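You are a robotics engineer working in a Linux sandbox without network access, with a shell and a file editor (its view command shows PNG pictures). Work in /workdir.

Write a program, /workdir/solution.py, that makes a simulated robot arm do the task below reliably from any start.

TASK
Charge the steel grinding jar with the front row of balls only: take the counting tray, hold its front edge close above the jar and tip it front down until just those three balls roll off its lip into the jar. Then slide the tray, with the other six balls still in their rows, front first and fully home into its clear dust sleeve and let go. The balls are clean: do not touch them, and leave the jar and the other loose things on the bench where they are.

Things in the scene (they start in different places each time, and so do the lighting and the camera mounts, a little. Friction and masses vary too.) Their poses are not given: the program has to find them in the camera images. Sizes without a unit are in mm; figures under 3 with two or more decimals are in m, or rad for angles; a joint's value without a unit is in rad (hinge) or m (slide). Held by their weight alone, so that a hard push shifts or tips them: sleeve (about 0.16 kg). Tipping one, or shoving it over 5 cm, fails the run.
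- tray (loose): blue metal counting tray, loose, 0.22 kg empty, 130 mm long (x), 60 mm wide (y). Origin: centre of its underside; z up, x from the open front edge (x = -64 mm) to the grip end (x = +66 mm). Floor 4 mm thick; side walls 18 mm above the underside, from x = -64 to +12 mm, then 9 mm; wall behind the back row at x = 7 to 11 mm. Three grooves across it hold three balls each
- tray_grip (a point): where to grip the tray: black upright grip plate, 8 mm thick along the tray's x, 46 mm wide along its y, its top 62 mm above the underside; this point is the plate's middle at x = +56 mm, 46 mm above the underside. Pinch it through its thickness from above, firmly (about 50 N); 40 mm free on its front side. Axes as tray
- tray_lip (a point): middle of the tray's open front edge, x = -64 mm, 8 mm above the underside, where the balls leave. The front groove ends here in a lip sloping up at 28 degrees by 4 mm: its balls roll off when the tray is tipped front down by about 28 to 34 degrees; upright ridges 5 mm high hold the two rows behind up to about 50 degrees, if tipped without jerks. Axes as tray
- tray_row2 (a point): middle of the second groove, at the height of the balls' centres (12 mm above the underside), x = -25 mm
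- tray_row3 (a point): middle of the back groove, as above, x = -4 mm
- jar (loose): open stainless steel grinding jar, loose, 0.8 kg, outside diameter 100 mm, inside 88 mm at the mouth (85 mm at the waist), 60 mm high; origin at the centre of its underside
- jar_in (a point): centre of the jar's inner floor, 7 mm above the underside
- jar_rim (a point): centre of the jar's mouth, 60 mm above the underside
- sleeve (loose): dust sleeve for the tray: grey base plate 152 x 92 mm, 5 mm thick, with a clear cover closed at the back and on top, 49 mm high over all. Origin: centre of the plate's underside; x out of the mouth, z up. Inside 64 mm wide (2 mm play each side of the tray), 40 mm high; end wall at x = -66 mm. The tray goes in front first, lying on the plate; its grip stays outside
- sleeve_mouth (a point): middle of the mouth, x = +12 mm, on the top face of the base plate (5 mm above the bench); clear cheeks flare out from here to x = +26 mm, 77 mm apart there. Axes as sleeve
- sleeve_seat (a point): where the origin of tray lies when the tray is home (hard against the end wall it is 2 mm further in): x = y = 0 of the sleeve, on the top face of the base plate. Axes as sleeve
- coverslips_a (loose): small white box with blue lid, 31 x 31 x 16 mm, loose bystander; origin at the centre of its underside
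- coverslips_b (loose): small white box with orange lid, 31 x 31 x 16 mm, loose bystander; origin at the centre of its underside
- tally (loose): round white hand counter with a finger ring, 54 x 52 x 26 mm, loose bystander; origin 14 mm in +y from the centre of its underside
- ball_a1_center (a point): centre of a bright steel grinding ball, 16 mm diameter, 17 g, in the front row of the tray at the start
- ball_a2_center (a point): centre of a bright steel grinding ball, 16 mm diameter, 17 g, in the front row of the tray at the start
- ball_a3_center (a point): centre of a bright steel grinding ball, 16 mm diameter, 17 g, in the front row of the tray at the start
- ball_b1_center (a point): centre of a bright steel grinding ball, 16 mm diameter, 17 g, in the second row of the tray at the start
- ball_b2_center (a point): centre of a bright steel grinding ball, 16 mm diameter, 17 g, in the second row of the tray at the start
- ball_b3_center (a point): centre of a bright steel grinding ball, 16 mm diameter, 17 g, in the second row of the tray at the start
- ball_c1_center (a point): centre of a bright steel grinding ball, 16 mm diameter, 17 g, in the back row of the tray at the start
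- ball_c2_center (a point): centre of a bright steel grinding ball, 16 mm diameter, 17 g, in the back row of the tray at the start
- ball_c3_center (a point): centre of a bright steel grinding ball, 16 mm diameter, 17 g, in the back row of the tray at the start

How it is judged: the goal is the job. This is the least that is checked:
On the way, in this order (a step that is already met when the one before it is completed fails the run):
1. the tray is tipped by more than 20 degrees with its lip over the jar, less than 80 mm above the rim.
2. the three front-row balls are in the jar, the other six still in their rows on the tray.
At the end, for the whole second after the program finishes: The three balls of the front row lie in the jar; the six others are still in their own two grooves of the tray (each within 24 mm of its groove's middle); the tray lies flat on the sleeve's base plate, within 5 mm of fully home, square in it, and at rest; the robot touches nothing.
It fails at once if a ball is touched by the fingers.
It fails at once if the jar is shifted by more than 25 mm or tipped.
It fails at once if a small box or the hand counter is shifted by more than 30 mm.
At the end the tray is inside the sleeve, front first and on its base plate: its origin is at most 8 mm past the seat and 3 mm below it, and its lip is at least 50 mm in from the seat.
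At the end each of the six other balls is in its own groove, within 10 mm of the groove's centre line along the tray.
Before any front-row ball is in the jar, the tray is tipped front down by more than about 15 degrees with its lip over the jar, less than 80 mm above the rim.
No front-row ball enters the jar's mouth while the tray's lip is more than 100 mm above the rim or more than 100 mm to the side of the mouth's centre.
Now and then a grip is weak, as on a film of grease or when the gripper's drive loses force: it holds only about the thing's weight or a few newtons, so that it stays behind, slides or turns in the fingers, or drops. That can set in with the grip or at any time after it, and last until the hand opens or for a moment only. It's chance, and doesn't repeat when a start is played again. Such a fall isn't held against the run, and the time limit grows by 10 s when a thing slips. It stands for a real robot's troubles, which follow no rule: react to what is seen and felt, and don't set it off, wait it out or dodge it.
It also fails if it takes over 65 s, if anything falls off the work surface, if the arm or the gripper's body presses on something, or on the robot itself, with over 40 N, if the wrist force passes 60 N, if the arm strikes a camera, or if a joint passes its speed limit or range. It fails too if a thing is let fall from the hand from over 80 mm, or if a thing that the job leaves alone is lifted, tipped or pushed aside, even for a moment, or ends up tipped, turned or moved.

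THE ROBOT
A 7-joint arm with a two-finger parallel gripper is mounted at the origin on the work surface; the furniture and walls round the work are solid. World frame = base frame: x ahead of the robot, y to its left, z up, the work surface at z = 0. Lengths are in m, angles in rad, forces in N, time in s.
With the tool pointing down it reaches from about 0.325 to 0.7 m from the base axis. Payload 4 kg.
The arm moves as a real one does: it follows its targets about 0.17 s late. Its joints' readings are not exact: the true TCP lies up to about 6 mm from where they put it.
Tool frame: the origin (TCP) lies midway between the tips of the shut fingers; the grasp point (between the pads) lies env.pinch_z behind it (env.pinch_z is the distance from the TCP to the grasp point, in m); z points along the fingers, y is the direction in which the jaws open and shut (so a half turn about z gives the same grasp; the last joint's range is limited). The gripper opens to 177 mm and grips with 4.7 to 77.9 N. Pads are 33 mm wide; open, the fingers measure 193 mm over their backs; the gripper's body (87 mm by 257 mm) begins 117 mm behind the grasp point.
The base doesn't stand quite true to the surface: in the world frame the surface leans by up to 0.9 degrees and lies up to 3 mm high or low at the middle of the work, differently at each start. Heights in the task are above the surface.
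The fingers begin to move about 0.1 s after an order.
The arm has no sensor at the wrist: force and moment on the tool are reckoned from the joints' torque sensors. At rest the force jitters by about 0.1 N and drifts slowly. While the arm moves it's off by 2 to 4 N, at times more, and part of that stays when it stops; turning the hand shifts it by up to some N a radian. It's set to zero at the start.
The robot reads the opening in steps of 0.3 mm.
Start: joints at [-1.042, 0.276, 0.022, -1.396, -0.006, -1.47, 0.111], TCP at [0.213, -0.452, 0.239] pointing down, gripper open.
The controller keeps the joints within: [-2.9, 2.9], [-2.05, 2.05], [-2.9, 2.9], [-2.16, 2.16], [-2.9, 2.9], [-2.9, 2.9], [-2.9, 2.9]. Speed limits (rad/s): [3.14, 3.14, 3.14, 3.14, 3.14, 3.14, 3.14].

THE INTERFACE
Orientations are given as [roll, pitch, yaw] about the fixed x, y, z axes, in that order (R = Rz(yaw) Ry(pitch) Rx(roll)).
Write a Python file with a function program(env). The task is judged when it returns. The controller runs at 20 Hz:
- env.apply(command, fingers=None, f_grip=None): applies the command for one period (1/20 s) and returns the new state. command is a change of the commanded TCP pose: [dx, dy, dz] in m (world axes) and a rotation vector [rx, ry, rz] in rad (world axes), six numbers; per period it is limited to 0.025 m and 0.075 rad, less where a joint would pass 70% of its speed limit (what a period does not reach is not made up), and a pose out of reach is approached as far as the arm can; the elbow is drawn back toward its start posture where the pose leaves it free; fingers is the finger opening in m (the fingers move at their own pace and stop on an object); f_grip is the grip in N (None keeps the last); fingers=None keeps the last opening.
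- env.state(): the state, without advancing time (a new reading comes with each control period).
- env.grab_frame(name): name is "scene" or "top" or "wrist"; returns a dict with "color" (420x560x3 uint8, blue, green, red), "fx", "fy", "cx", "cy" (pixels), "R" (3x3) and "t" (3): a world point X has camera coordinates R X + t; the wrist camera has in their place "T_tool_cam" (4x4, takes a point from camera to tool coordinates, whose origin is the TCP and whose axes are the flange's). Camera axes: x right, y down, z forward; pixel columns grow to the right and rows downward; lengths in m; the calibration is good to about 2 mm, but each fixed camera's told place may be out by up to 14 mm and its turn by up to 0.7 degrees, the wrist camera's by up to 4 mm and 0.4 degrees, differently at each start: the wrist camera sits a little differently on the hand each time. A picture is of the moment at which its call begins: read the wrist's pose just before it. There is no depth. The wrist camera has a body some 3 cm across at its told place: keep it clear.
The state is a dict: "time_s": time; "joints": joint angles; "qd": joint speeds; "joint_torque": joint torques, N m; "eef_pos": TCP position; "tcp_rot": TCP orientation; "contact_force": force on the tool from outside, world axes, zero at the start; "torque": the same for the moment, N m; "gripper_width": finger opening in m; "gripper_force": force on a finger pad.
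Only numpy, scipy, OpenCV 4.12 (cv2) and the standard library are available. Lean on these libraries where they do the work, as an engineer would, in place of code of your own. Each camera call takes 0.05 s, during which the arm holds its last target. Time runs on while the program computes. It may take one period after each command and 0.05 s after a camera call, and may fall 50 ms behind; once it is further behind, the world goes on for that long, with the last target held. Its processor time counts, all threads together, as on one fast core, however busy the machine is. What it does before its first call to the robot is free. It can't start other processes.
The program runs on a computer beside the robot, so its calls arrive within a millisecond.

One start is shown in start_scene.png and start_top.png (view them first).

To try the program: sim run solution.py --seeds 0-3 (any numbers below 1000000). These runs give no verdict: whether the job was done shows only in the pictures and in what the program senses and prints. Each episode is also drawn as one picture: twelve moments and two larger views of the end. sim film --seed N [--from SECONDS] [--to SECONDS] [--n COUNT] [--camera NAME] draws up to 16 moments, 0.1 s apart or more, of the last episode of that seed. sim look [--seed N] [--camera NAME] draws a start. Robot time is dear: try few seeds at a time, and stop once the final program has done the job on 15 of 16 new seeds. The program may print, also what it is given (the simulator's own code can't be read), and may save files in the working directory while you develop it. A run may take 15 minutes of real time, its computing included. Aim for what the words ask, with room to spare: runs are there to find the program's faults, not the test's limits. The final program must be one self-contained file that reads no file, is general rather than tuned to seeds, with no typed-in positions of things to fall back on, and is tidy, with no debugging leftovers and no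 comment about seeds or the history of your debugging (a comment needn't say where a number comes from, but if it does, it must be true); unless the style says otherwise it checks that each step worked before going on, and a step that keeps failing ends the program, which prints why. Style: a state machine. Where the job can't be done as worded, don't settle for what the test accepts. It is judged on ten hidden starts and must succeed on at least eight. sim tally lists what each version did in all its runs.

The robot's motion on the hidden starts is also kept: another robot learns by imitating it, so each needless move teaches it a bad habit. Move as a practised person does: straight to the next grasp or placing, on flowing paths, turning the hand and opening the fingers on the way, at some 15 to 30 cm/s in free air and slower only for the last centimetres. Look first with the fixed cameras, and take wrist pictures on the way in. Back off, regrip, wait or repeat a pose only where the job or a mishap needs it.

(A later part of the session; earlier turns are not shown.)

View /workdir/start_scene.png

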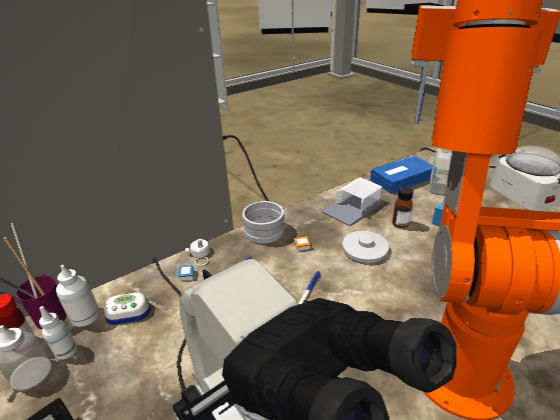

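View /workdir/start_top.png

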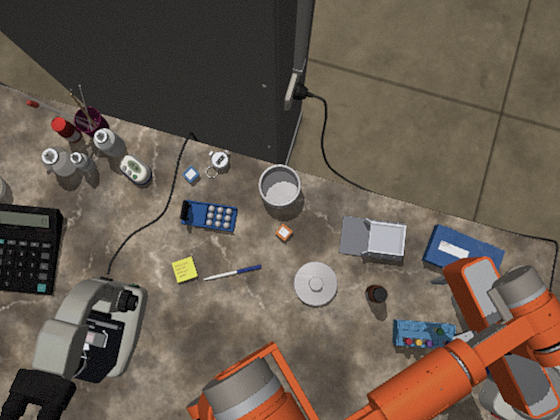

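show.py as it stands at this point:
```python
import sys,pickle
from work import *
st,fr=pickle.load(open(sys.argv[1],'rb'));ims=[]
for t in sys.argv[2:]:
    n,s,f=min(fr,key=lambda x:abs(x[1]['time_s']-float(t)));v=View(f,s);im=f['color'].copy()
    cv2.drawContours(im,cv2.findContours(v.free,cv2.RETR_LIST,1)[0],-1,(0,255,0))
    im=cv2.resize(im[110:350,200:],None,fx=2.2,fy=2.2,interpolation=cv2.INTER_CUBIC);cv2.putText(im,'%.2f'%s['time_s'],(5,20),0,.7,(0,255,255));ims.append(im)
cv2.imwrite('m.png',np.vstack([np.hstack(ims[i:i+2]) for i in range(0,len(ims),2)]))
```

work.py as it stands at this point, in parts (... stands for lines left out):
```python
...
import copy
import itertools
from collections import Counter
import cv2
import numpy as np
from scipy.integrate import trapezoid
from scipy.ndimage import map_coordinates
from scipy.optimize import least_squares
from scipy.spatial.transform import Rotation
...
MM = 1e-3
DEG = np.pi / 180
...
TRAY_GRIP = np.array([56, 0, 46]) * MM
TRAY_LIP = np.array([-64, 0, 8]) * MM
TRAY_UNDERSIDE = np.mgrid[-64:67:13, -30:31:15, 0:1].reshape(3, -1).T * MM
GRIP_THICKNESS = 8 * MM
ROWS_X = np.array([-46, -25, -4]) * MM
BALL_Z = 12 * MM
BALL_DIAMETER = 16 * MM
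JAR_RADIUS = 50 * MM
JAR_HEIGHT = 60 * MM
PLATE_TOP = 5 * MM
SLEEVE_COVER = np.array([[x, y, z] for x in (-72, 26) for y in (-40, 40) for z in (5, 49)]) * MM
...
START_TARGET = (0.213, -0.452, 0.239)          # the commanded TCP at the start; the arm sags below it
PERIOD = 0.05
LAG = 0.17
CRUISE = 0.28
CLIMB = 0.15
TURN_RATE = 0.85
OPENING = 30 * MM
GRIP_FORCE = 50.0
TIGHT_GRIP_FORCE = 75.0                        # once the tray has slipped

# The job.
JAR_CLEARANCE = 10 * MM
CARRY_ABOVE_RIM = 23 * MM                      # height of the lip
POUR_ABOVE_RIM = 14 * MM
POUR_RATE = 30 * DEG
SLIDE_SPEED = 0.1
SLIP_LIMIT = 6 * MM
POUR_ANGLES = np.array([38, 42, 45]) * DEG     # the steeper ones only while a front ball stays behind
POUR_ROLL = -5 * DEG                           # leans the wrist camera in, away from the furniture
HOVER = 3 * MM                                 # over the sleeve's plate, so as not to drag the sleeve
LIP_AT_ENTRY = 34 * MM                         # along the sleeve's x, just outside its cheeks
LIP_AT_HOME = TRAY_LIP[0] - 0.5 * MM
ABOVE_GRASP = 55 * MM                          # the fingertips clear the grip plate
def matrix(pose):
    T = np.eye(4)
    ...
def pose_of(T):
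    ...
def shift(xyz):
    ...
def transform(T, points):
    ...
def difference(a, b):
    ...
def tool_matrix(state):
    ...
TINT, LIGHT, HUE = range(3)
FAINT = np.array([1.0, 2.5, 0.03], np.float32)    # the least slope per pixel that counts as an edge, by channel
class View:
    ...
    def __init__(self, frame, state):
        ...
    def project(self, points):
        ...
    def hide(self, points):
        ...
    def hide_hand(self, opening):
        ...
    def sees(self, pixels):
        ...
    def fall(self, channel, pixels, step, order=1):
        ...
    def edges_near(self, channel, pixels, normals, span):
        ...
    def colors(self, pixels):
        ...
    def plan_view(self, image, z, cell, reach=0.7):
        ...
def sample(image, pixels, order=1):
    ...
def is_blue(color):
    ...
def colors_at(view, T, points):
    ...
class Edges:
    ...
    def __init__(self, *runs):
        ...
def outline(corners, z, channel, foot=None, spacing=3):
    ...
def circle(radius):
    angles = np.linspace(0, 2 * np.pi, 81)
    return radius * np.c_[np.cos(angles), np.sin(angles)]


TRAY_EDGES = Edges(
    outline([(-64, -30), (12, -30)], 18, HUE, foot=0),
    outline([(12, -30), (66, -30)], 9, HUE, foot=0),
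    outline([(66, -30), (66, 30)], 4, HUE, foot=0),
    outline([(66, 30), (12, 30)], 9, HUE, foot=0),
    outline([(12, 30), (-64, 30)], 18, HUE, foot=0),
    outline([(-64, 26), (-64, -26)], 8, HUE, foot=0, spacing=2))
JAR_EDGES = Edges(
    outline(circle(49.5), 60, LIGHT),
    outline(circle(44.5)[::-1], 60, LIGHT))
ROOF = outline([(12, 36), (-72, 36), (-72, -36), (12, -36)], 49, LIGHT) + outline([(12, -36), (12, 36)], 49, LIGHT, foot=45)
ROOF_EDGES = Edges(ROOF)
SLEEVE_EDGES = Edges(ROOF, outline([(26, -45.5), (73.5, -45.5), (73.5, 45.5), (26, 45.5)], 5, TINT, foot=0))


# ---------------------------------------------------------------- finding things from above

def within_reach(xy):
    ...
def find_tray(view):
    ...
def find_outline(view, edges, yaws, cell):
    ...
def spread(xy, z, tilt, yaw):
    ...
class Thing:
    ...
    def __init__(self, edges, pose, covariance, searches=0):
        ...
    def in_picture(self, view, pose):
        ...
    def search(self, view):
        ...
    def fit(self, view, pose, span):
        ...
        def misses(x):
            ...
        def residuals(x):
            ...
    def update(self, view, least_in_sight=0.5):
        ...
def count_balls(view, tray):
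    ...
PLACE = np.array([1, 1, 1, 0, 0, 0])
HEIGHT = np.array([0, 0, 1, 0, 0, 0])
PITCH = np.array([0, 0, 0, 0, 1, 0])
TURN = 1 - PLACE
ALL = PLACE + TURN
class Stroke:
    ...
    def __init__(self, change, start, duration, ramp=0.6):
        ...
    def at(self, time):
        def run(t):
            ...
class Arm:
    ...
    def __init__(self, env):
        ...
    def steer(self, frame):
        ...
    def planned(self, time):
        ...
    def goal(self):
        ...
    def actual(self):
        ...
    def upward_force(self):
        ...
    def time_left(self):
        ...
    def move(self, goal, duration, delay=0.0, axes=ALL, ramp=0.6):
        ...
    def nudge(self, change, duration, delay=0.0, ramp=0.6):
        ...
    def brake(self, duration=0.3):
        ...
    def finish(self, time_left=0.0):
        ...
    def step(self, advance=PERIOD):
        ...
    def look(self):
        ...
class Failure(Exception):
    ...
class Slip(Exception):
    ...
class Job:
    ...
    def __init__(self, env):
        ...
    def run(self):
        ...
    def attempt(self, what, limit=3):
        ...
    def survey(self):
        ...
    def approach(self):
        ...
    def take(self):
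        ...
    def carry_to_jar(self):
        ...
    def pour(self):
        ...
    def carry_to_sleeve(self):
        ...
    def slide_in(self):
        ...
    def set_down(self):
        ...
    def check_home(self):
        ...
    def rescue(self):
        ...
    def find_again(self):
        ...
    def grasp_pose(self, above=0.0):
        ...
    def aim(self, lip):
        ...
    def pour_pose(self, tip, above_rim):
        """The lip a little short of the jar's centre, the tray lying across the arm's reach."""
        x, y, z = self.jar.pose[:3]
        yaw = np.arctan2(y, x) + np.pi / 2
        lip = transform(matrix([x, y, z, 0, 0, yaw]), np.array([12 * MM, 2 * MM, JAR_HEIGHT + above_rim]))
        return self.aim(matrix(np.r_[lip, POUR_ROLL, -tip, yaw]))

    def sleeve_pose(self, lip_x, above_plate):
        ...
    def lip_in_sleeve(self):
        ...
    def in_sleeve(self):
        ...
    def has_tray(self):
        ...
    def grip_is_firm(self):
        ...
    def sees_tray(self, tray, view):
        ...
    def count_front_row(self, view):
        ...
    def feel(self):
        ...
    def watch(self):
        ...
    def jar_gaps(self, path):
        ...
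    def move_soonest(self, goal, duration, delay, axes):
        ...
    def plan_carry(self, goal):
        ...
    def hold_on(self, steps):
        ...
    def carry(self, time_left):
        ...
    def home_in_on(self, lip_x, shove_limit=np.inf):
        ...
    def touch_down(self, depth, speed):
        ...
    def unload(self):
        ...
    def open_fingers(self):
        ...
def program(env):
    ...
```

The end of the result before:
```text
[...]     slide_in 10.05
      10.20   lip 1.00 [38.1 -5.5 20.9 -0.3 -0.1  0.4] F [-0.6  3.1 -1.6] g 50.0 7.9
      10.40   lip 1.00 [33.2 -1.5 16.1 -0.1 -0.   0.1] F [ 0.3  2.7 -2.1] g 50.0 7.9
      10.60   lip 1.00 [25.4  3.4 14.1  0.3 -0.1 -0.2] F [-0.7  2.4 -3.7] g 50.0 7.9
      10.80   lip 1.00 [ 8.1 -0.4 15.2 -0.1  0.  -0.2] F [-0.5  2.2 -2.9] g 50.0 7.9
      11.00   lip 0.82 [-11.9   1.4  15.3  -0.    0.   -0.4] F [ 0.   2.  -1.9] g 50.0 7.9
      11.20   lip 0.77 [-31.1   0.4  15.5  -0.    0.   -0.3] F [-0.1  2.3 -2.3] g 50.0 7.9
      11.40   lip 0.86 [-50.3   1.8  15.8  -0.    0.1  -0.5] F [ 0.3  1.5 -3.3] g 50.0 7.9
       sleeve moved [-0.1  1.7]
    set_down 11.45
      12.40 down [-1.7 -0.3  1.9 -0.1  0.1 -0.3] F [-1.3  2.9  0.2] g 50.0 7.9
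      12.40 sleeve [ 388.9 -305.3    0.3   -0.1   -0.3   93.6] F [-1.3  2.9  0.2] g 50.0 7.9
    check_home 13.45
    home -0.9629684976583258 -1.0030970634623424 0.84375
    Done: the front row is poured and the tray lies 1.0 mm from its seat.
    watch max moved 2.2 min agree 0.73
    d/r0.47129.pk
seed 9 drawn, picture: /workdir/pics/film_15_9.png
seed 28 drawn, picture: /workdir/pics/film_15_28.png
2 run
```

```bash
cd /workdir; sim tally; sim film --seed 28 --from 5 --to 10 --n 12 --camera top; python3 show.py d/r0.48541.pk 4.3 5.3 7.6 11.06 11.66 14
```

View /workdir/pics/film_15_28.png

View /workdir/m.png

```text
version 1, probe.py: 2 runs, on seeds 0-1; peak wrist force 1 N, highest fall 0 mm, largest shift of a thing to be left alone 0 mm
version 2, explore.py: 2 runs, on seeds 0-1; peak wrist force 3 N, highest fall 0 mm, largest shift of a thing to be left alone 0 mm
version 3, dev.py: 1 runs, on seeds 0; peak wrist force 10 N, highest fall 69 mm, largest shift of a thing to be left alone 0 mm
version 4, dev.py: 2 runs, on seeds 1-2; peak wrist force 6 N, highest fall 73 mm, largest shift of a thing to be left alone 0 mm
version 5, dev.py: 6 runs, on seeds 3-8; peak wrist force 5 N, highest fall 70 mm, largest shift of a thing to be left alone 0 mm
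version 6, dev.py: 2 runs, on seeds 9,28; peak wrist force 6 N, highest fall 72 mm, largest shift of a thing to be left alone 0 mm
The program as it stands hasn't run.
picture: /workdir/pics/part_0_28.png
```

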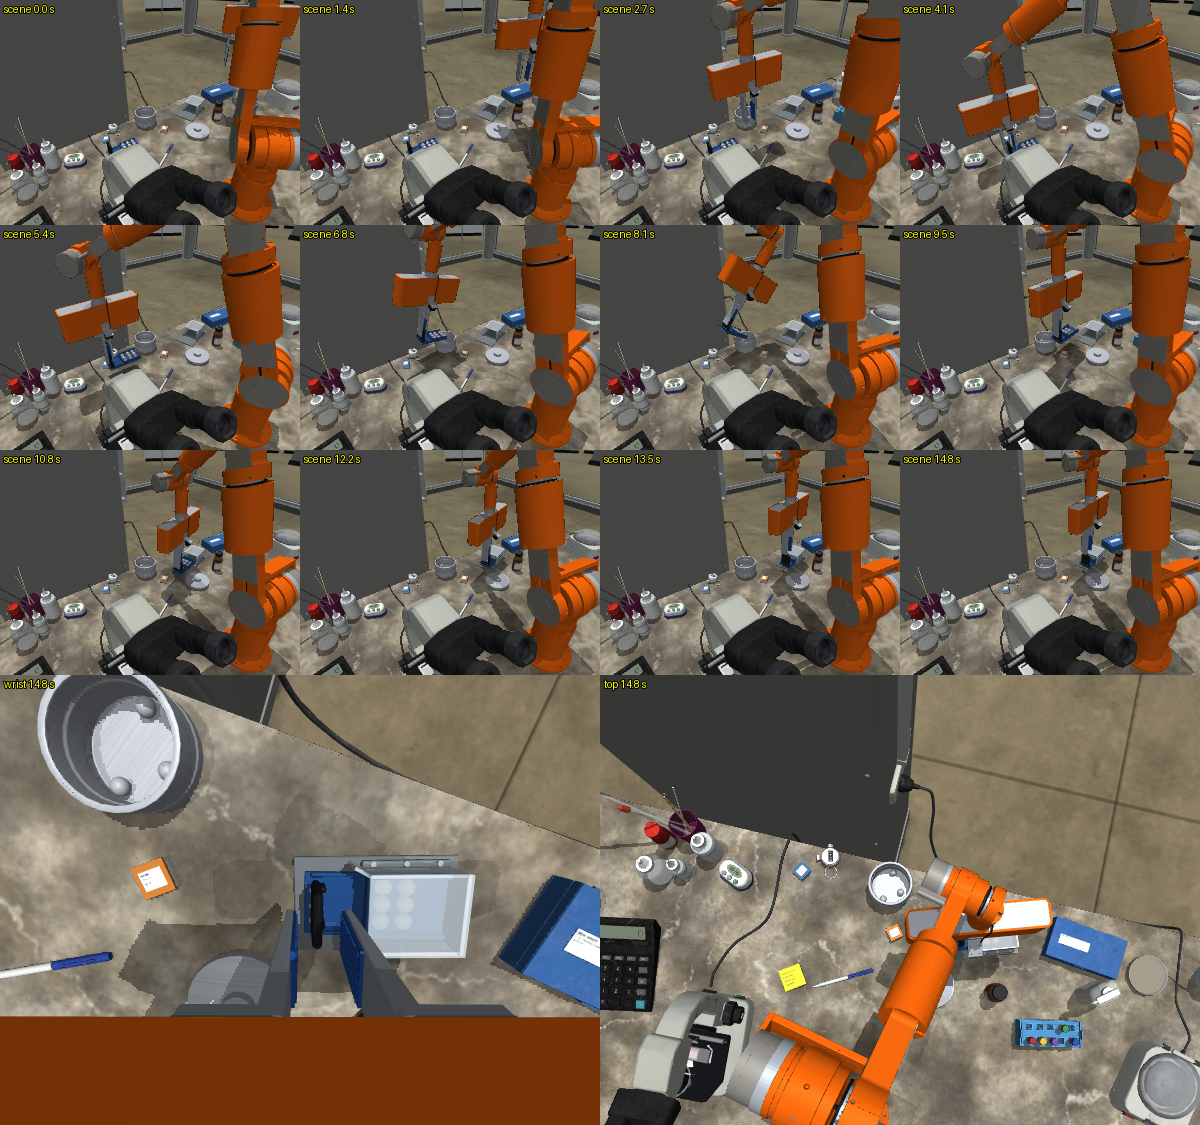

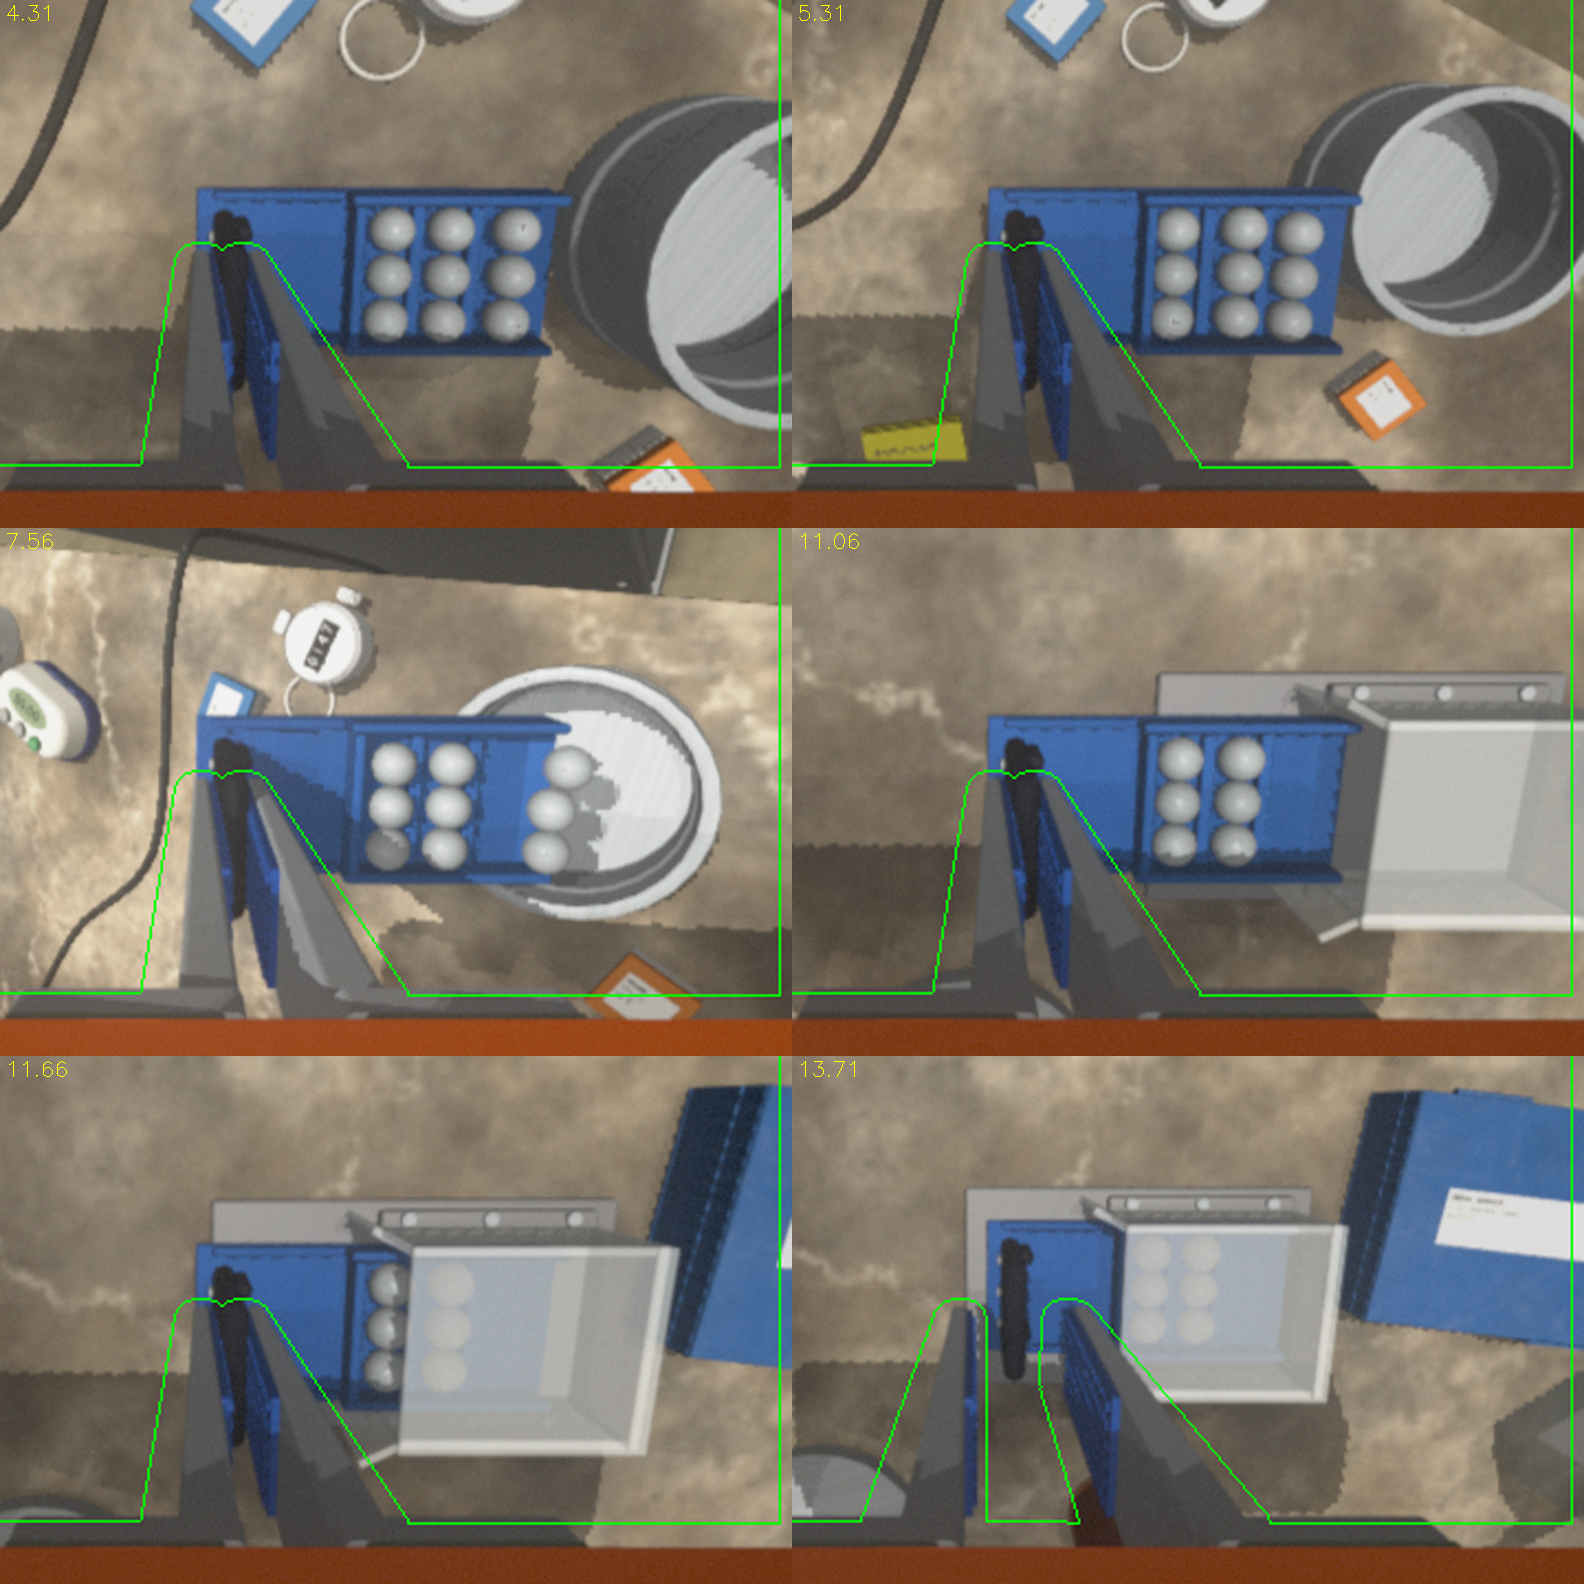

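```bash
cd /workdir; python3 - <<'E'
s=open('work.py').read()
def rep(a,b):
    global s
    assert a in s,a
    s=s.replace(a,b)
rep("POUR_ABOVE_RIM = 14","POUR_ABOVE_RIM = 7");rep("np.array([12 * MM, 2 * MM, JAR","np.array([8 * MM, 2 * MM, JAR")
rep("ROOF = outline([(12, 36), (-72, 36), (-72, -36), (12, -36)], 49, LIGHT) + outline([(12, -36), (12, 36)], 49, LIGHT, foot=45)",
"ROOF_CORNERS = [(12.2, 36.2), (-72.2, 36.2), (-72.2, -36.2), (12.2, -36.2)]\nROOF = outline(ROOF_CORNERS, 49, LIGHT) + outline([ROOF_CORNERS[-1], ROOF_CORNERS[0]], 49, LIGHT, foot=45)")
open('work.py','w').write(s)
E
cat > clr.py <<'E'
import pickle,glob,os
from work import *
for fn in sorted(glob.glob('d/r*'),key=os.path.getmtime):
    st,fr=pickle.load(open(fn,'rb'));c=np.array([transform(tool_matrix(r),np.array([.0773,-.0146,-.2225])) for _,_,r in st])
    d=(np.array([.611,-.065])-c[:,:2])@[.97,-.24]-.015
    print(fn,'cam clearance %.0f'%(d.min()*1e3),'q4 %.3f'%min(r['joints'][3] for _,_,r in st))
E
python3 clr.py
for w in "10 3.5,99,4.7" "11 4.95,99,4.7" "12 9.4,99,4.7"; do set -- $w; cat work.py hook.py > dev.py; echo "WEAK=($2)" >> dev.py; sim run dev.py --seeds $1; done
```

```text
d/r0.49092.pk cam clearance 51 q4 -1.987
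d/r0.44950.pk cam clearance 64 q4 -2.059
d/r0.47988.pk cam clearance 40 q4 -1.994
d/r0.46813.pk cam clearance 35 q4 -1.959
d/r0.48840.pk cam clearance 23 q4 -2.039
d/r0.46112.pk cam clearance 58 q4 -1.992
d/r0.47801.pk cam clearance 21 q4 -2.009
d/r0.46608.pk cam clearance 45 q4 -2.008
d/r0.48354.pk cam clearance 58 q4 -2.046
d/r0.47129.pk cam clearance 16 q4 -1.977
d/r0.48541.pk cam clearance 43 q4 -1.961
seed 10: ran (16.4 s, 0.45 s of it while the program computed)
  peaks (forces smoothed over 0.04 s; joint_speed as a share of its limit): {'wrist_N': 5.78, 'joint_speed': 0.32}
  printed:
    survey 0.0
    approach 0.45
      3.00 see [449.4  91.6  -0.8  -0.   -0.1  99.1] F [ 0.1 -2.4 -1.3] g 0.0 29.9
      3.00 see [471.6 -84.4  -1.5   0.5   0.2   0. ] F [ 0.1 -2.4 -1.3] g 0.0 29.9
      3.00 see [ 365.5 -320.1   -4.4    0.    -0.1   73.6] F [ 0.1 -2.4 -1.3] g 0.0 29.9
    take 3.05
    The grip did not take.
    find_again 5.25
      5.30 found 0.97 [451.3  94.9  -0.9  -0.2   0.3  99.8] F [-0.1 -2.5 -1.4] g 0.0 27.2
    take 5.4
      6.35 held [ 1.7 -0.9  0.  -0.1  0.1  0.4] F [-0.5 -2.  -0.6] g 49.9 7.9
    [[36, 45, 49, 46], [39, 46, 49, 47], [37, 45, 49, 47]]
    carry_to_jar 6.4
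    pour 7.5
    [[0, 0, 0, 0], [42, 47, 47, 46], [41, 47, 47, 46]]
    carry_to_sleeve 9.75
       sleeve moved [0.6 0.3]
    slide_in 11.75
       sleeve moved [0.6 1.9]
    set_down 13.15
      13.95 down [-0.9 -1.4  3.2 -0.1  0.  -0. ] F [-0.4 -0.9 -0.1] g 50.0 7.9
      13.95 sleeve [ 366.7 -317.9   -2.1    0.1   -0.1   73.5] F [-0.4 -0.9 -0.1] g 50.0 7.9
    check_home 15.0
    home -0.5632713934367317 -1.347690852166302 0.8666666666666667
    Done: the front row is poured and the tray lies 0.6 mm from its seat.
    watch max moved 2.2 min agree 0.74
    d/r0.47260.pk
seed 10 drawn, picture: /workdir/pics/film_16_10.png
1 run
seed 11: ran (9.64 s, 0.34 s of it while the program computed)
  peaks (forces smoothed over 0.04 s; joint_speed as a share of its limit): {'wrist_N': 22.38, 'joint_speed': 0.31}
  printed:
    survey 0.0
    approach 0.3417
      2.69 see [405.3  68.7 -10.1   0.1   0.8  70.6] F [ 0.9 -0.9  1.4] g 0.0 29.9
      2.69 see [470.5 -95.7  -5.9  -0.3  -0.    0. ] F [ 0.9 -0.9  1.4] g 0.0 29.9
      2.69 see [ 367.4 -319.1   -2.4   -0.     0.    92.8] F [ 0.9 -0.9  1.4] g 0.0 29.9
    take 2.7417
      4.19 held [-1.9  0.1  1.6  0.   0.1 -0.1] F [ 1.8 -0.6  0.6] g 49.9 7.9
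    [[47, 49, 48, 41], [45, 49, 48, 42], [44, 49, 49, 44]]
    carry_to_jar 4.2417
      5.09 feel [408.6  62.4  35.5  -0.3   0.1  71.1] F [-0.3 -0.3 -2.7] g 4.7 9.7
    Slip in carry_to_jar: the grip went weak.
    rescue 5.0917
      5.14 rescue [418.6  50.9  54.3  -1.    0.   71.9] F [ 0.2 -0.1 -3. ] g 4.7 12.6
      5.19 rescue [422.8  46.2  58.6  -1.3  -0.   72.4] F [ 1.  -0.5 -2.9] g 4.7 15.8
      5.24 rescue [427.5  40.8  62.1  -1.6  -0.1  72.8] F [ 2.2 -0.3 -3.5] g 4.6 18.8
      5.29 rescue [432.4  35.1  65.   -1.8  -0.1  73.3] F [ 1.8  0.4 -3.8] g 4.5 21.1
      5.34 rescue [437.3  29.3  67.6  -2.2  -0.2  73.7] F [ 0.5  0.3 -3.8] g 4.4 23.1
      5.39 rescue [441.7  23.3  69.9  -2.5  -0.2  74. ] F [ 0.9  0.3 -2.2] g 4.3 24.0
      5.44 rescue [445.2  17.5  71.8  -2.8  -0.1  74.2] F [ 1.  -2.  -1.9] g 4.0 23.7
      5.49 rescue [447.4  12.5  72.6  -3.    0.1  74.4] F [ 0.9 -0.7 -2.7] g 4.2 22.0
      5.54 rescue [448.2  10.3  72.2  -3.    0.2  74.8] F [ 1.2 -0.6 -2.6] g 4.2 20.2
      5.59 rescue [448.3   9.2  71.4  -2.9   0.4  74.9] F [ 0.1 -1.6 -2.6] g 4.2 19.3
      5.64 rescue [447.7   8.4  70.5  -2.8   0.6  74.9] F [ 1.1 -1.1 -2.2] g 4.3 19.0
      5.69 rescue [447.8   8.9  69.6  -2.8   0.6  74.8] F [ 2.1 -1.7 -2.7] g 4.4 19.0
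      5.74 rescue [447.8  10.3  69.   -2.9   0.7  74.6] F [ 2.3 -2.5 -2.3] g 4.4 19.0
      5.79 rescue [447.4  12.5  68.6  -2.8   0.7  74.6] F [ 2.1 -2.3 -2.2] g 4.2 18.8
      5.84 rescue [446.8  15.4  68.3  -2.8   0.7  74.6] F [ 2.7 -2.9 -2.8] g 4.3 19.0
      5.89 rescue [446.   19.   68.2  -2.8   0.7  74.5] F [ 2.7 -3.8 -1.8] g 4.2 18.8
      5.94 rescue [444.6  23.6  68.   -2.7   0.6  74.4] F [ 3.3 -2.5 -1.8] g 4.3 19.0
      5.99 rescue [442.4  28.9  67.7  -2.6   0.6  74.2] F [ 2.9 -1.5 -1.5] g 4.4 19.0
      6.04 rescue [439.3  33.7  67.5  -2.3   0.5  73.8] F [ 2.5 -1.8 -2.1] g 4.2 18.8
      6.09 rescue [436.1  38.4  67.2  -2.1   0.5  73.3] F [ 1.6 -1.1 -1.2] g 4.2 18.5
      6.14 rescue [432.8  43.8  66.2  -1.9   0.5  72.8] F [ 2.   0.2 -1.5] g 4.3 18.5
      6.19 rescue [429.5  49.6  63.9  -1.6   0.5  72.4] F [ 1.   0.5 -0.9] g 4.3 18.5
      6.24 rescue [425.5  54.7  60.6  -1.3   0.5  72.1] F [ 1.7 -0.1 -1.1] g 4.2 18.5
      6.29 rescue [422.   59.7  56.1  -1.1   0.5  71.7] F [ 0.1 -0.2 -0.5] g 4.3 18.5
      6.34 rescue [418.6  64.3  50.6  -0.8   0.5  71.5] F [ 0.7  0.5 -1.6] g 4.4 18.5
      6.39 rescue [415.3  68.3  44.1  -0.6   0.5  71.3] F [ 0.8  1.1 -1.2] g 4.2 17.9
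      6.44 rescue [412.8  70.6  37.3  -0.4   0.6  71.1] F [ 1.9 -0.1 -0.7] g 4.3 15.5
      6.49 rescue [411.6  71.9  30.5  -0.3   0.6  71.2] F [ 1.3 -0.2 -1.8] g 4.4 13.5
      6.54 rescue [410.3  73.   23.8  -0.2   0.7  71.2] F [ 1.4  0.5 -0.9] g 4.4 11.7
      6.59 rescue [409.5  73.9  17.6  -0.1   0.7  71.1] F [ 1.5  0.9 -1. ] g 4.5 10.3
      6.64 rescue [408.9  74.5  12.   -0.1   0.7  71. ] F [ 0.6  1.7 -1.2] g 4.6 9.1
      6.69 rescue [408.4  74.4   7.3  -0.    0.7  70.9] F [ 0.6  0.7 -1.8] g 4.6 8.5
    find_again 7.1417
      7.19 found 0.88 [407.1  73.2  -9.    0.    0.1  70.5] F [0.1 1.5 0.2] g 0.0 27.5
    take 7.2917
      8.29 held [-4.7  0.2  0.7  0.   0.  -0.1] F [3.3 0.2 3.1] g 75.0 7.6
    [[17, 16, 13, 4], [35, 46, 49, 49], [0, 38, 48, 49]]
    Stopped in take: the front row holds 1 balls instead of 3.
    watch max moved 2.7 min agree 0.94
    d/r0.47546.pk
seed 11 drawn, picture: /workdir/pics/film_17_11.png
1 run
seed 12: ran (17.19 s, 0.39 s of it while the program computed)
  peaks (forces smoothed over 0.04 s; joint_speed as a share of its limit): {'wrist_N': 12.3, 'joint_speed': 0.3}
  printed:
    survey 0.0
    approach 0.4417
      2.99 see [416.9 102.2  -0.1   0.1  -0.1  76.3] F [-0.  -2.3  0.9] g 0.0 29.9
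      2.99 see [494.6 -32.9   2.8  -0.1  -0.8  -0. ] F [-0.  -2.3  0.9] g 0.0 29.9
      2.99 see [ 401.5 -362.5    2.3   -0.1   -0.1   74.8] F [-0.  -2.3  0.9] g 0.0 29.9
    take 3.0417
      4.49 held [-1.1 -0.5  0.3 -0.2 -0.1 -0.1] F [-1.9  0.7 -1.6] g 50.0 7.9
    [[40, 47, 49, 44], [41, 47, 49, 45], [31, 44, 49, 49]]
    carry_to_jar 4.5417
    pour 5.5917
    [[0, 0, 0, 0], [38, 46, 47, 46], [37, 46, 47, 46]]
    carry_to_sleeve 7.8417
      9.54 feel [ 456.6 -140.    76.4   -1.9   -0.7   79.4] F [-0.8 -3.2 -1.6] g 4.9 8.5
    Slip in carry_to_sleeve: the grip went weak.
    rescue 9.5417
      9.59 rescue [ 447.6 -178.4   76.    -1.4   -0.2   78. ] F [-1.3 -0.1 -2.4] g 4.8 9.7
      9.64 rescue [ 445.2 -189.3   75.4   -1.2   -0.2   77.6] F [-1.3 -0.8 -2.7] g 4.8 10.3
      9.69 rescue [ 442.9 -200.3   74.3   -1.    -0.2   77.3] F [-2.   0.3 -2.6] g 4.8 10.3
      9.74 rescue [ 440.5 -211.4   73.1   -0.9   -0.2   76.9] F [-2.6 -1.3 -3. ] g 5.1 9.4
      9.79 rescue [ 438.4 -222.7   72.1   -0.8   -0.1   76.5] F [-2.6 -1.8 -2.4] g 5.0 9.7
      9.84 rescue [ 436.4 -231.8   71.4   -0.7   -0.1   76.2] F [-1.3 -1.1 -3.4] g 5.0 9.7
      9.89 rescue [ 434.5 -238.5   71.2   -0.5   -0.1   76.1] F [-2.  -2.1 -3.8] g 5.0 9.7
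      9.94 rescue [ 433.1 -243.2   71.6   -0.4   -0.1   75.8] F [-2.2 -1.5 -2.7] g 5.0 9.7
      9.99 rescue [ 432.3 -246.1   72.5   -0.4   -0.1   75.6] F [-2.1 -0.1 -3. ] g 5.0 9.7
      10.04 rescue [ 432.  -247.7   73.6   -0.3   -0.1   75.6] F [-1.8 -0.3 -3.1] g 5.0 9.7
      10.09 rescue [ 431.8 -248.6   74.6   -0.3   -0.1   75.5] F [-1.9 -0.1 -4. ] g 5.0 9.7
      10.14 rescue [ 431.6 -249.4   75.5   -0.3   -0.1   75.5] F [-1.3 -0.  -4.1] g 5.0 9.7
      10.19 rescue [ 431.4 -250.1   76.1   -0.3   -0.1   75.4] F [-1.2  0.2 -3.6] g 5.0 10.0
      10.24 rescue [ 431.2 -251.1   76.5   -0.3   -0.1   75.3] F [-0.6  0.7 -3.9] g 5.0 10.0
      10.29 rescue [ 431.  -252.3   76.2   -0.3   -0.1   75.3] F [-0.9  0.6 -4.2] g 5.0 10.0
      10.34 rescue [ 430.1 -253.4   75.2   -0.1   -0.1   75.3] F [-1.   0.7 -3.3] g 5.0 10.0
      10.39 rescue [ 429.4 -254.9   73.6   -0.    -0.1   75.3] F [-0.9  0.2 -1.5] g 5.0 10.0
      10.44 rescue [ 429.6 -257.    71.4   -0.    -0.1   75.2] F [-1.4  0.7 -1.8] g 4.9 10.0
      10.49 rescue [ 430.7 -259.7   67.8   -0.2   -0.1   75.1] F [-0.  -0.9 -2.9] g 5.0 10.0
      10.54 rescue [ 431.5 -262.5   62.9   -0.3   -0.    75. ] F [-2.1 -0.9 -2.1] g 4.9 10.0
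      10.59 rescue [ 430.2 -264.2   57.    -0.2   -0.    74.8] F [-1.  -0.6 -2.6] g 5.0 10.0
      10.64 rescue [ 429.1 -265.6   50.5   -0.1   -0.    74.7] F [-0.8 -0.6 -2.3] g 5.0 10.0
      10.69 rescue [ 428.4 -266.6   43.9   -0.    -0.1   74.7] F [-1.8 -0.4 -1.9] g 5.0 10.0
      10.74 rescue [ 427.9 -267.4   37.6    0.    -0.1   74.6] F [-2.7 -1.8 -2.2] g 5.0 10.0
      10.79 rescue [ 427.4 -268.    31.7    0.1   -0.1   74.6] F [-2.2 -1.7 -2.5] g 5.0 10.0
      10.84 rescue [ 427.  -268.5   26.6    0.1   -0.1   74.5] F [-2.4 -1.7 -1.9] g 4.6 10.0
    find_again 11.6917
      11.74 found 0.92 [ 428.9 -266.3    6.7   -0.     0.2   73.5] F [-2.9 -2.1  1.5] g 0.0 27.5
    take 11.7917
      12.74 held [-1.5  1.1 -0.9  0.   0.  -0.7] F [-3.   1.3 10.2] g 74.0 8.2
    [[0, 0, 0, 0], [42, 49, 48, 47], [23, 43, 48, 48]]
    carry_to_sleeve 12.7917
       sleeve moved [-1.4 -1.6]
    slide_in 12.9917
      13.74 watch 0 0.97 [ 1.6  0.3 -3.3 -0.  -0.1  0.4] F [-1.8  1.9  2.6] g 74.3 7.6
      13.94 watch 0 0.93 [ 1.6  0.3 -3.4 -0.  -0.1  0.5] F [-0.4  2.1  3. ] g 74.3 7.6
       sleeve moved [1.  2.4]
    set_down 14.3917
      14.74 down [-1.   1.2  7.1  0.1  0.  -0.4] F [-1.6  0.8  4.1] g 74.3 7.6
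      14.74 sleeve [ 401.2 -361.7    3.6    0.1   -0.2   75.1] F [-1.6  0.8  4.1] g 74.3 7.6
    check_home 15.7917
    home 0.07714666863618824 1.042971983168894 0.8666666666666667
    Done: the front row is poured and the tray lies 0.1 mm from its seat.
    watch max moved 4.0 min agree 0.75
    d/r0.47288.pk
seed 12 drawn, picture: /workdir/pics/film_18_12.png
1 run
```

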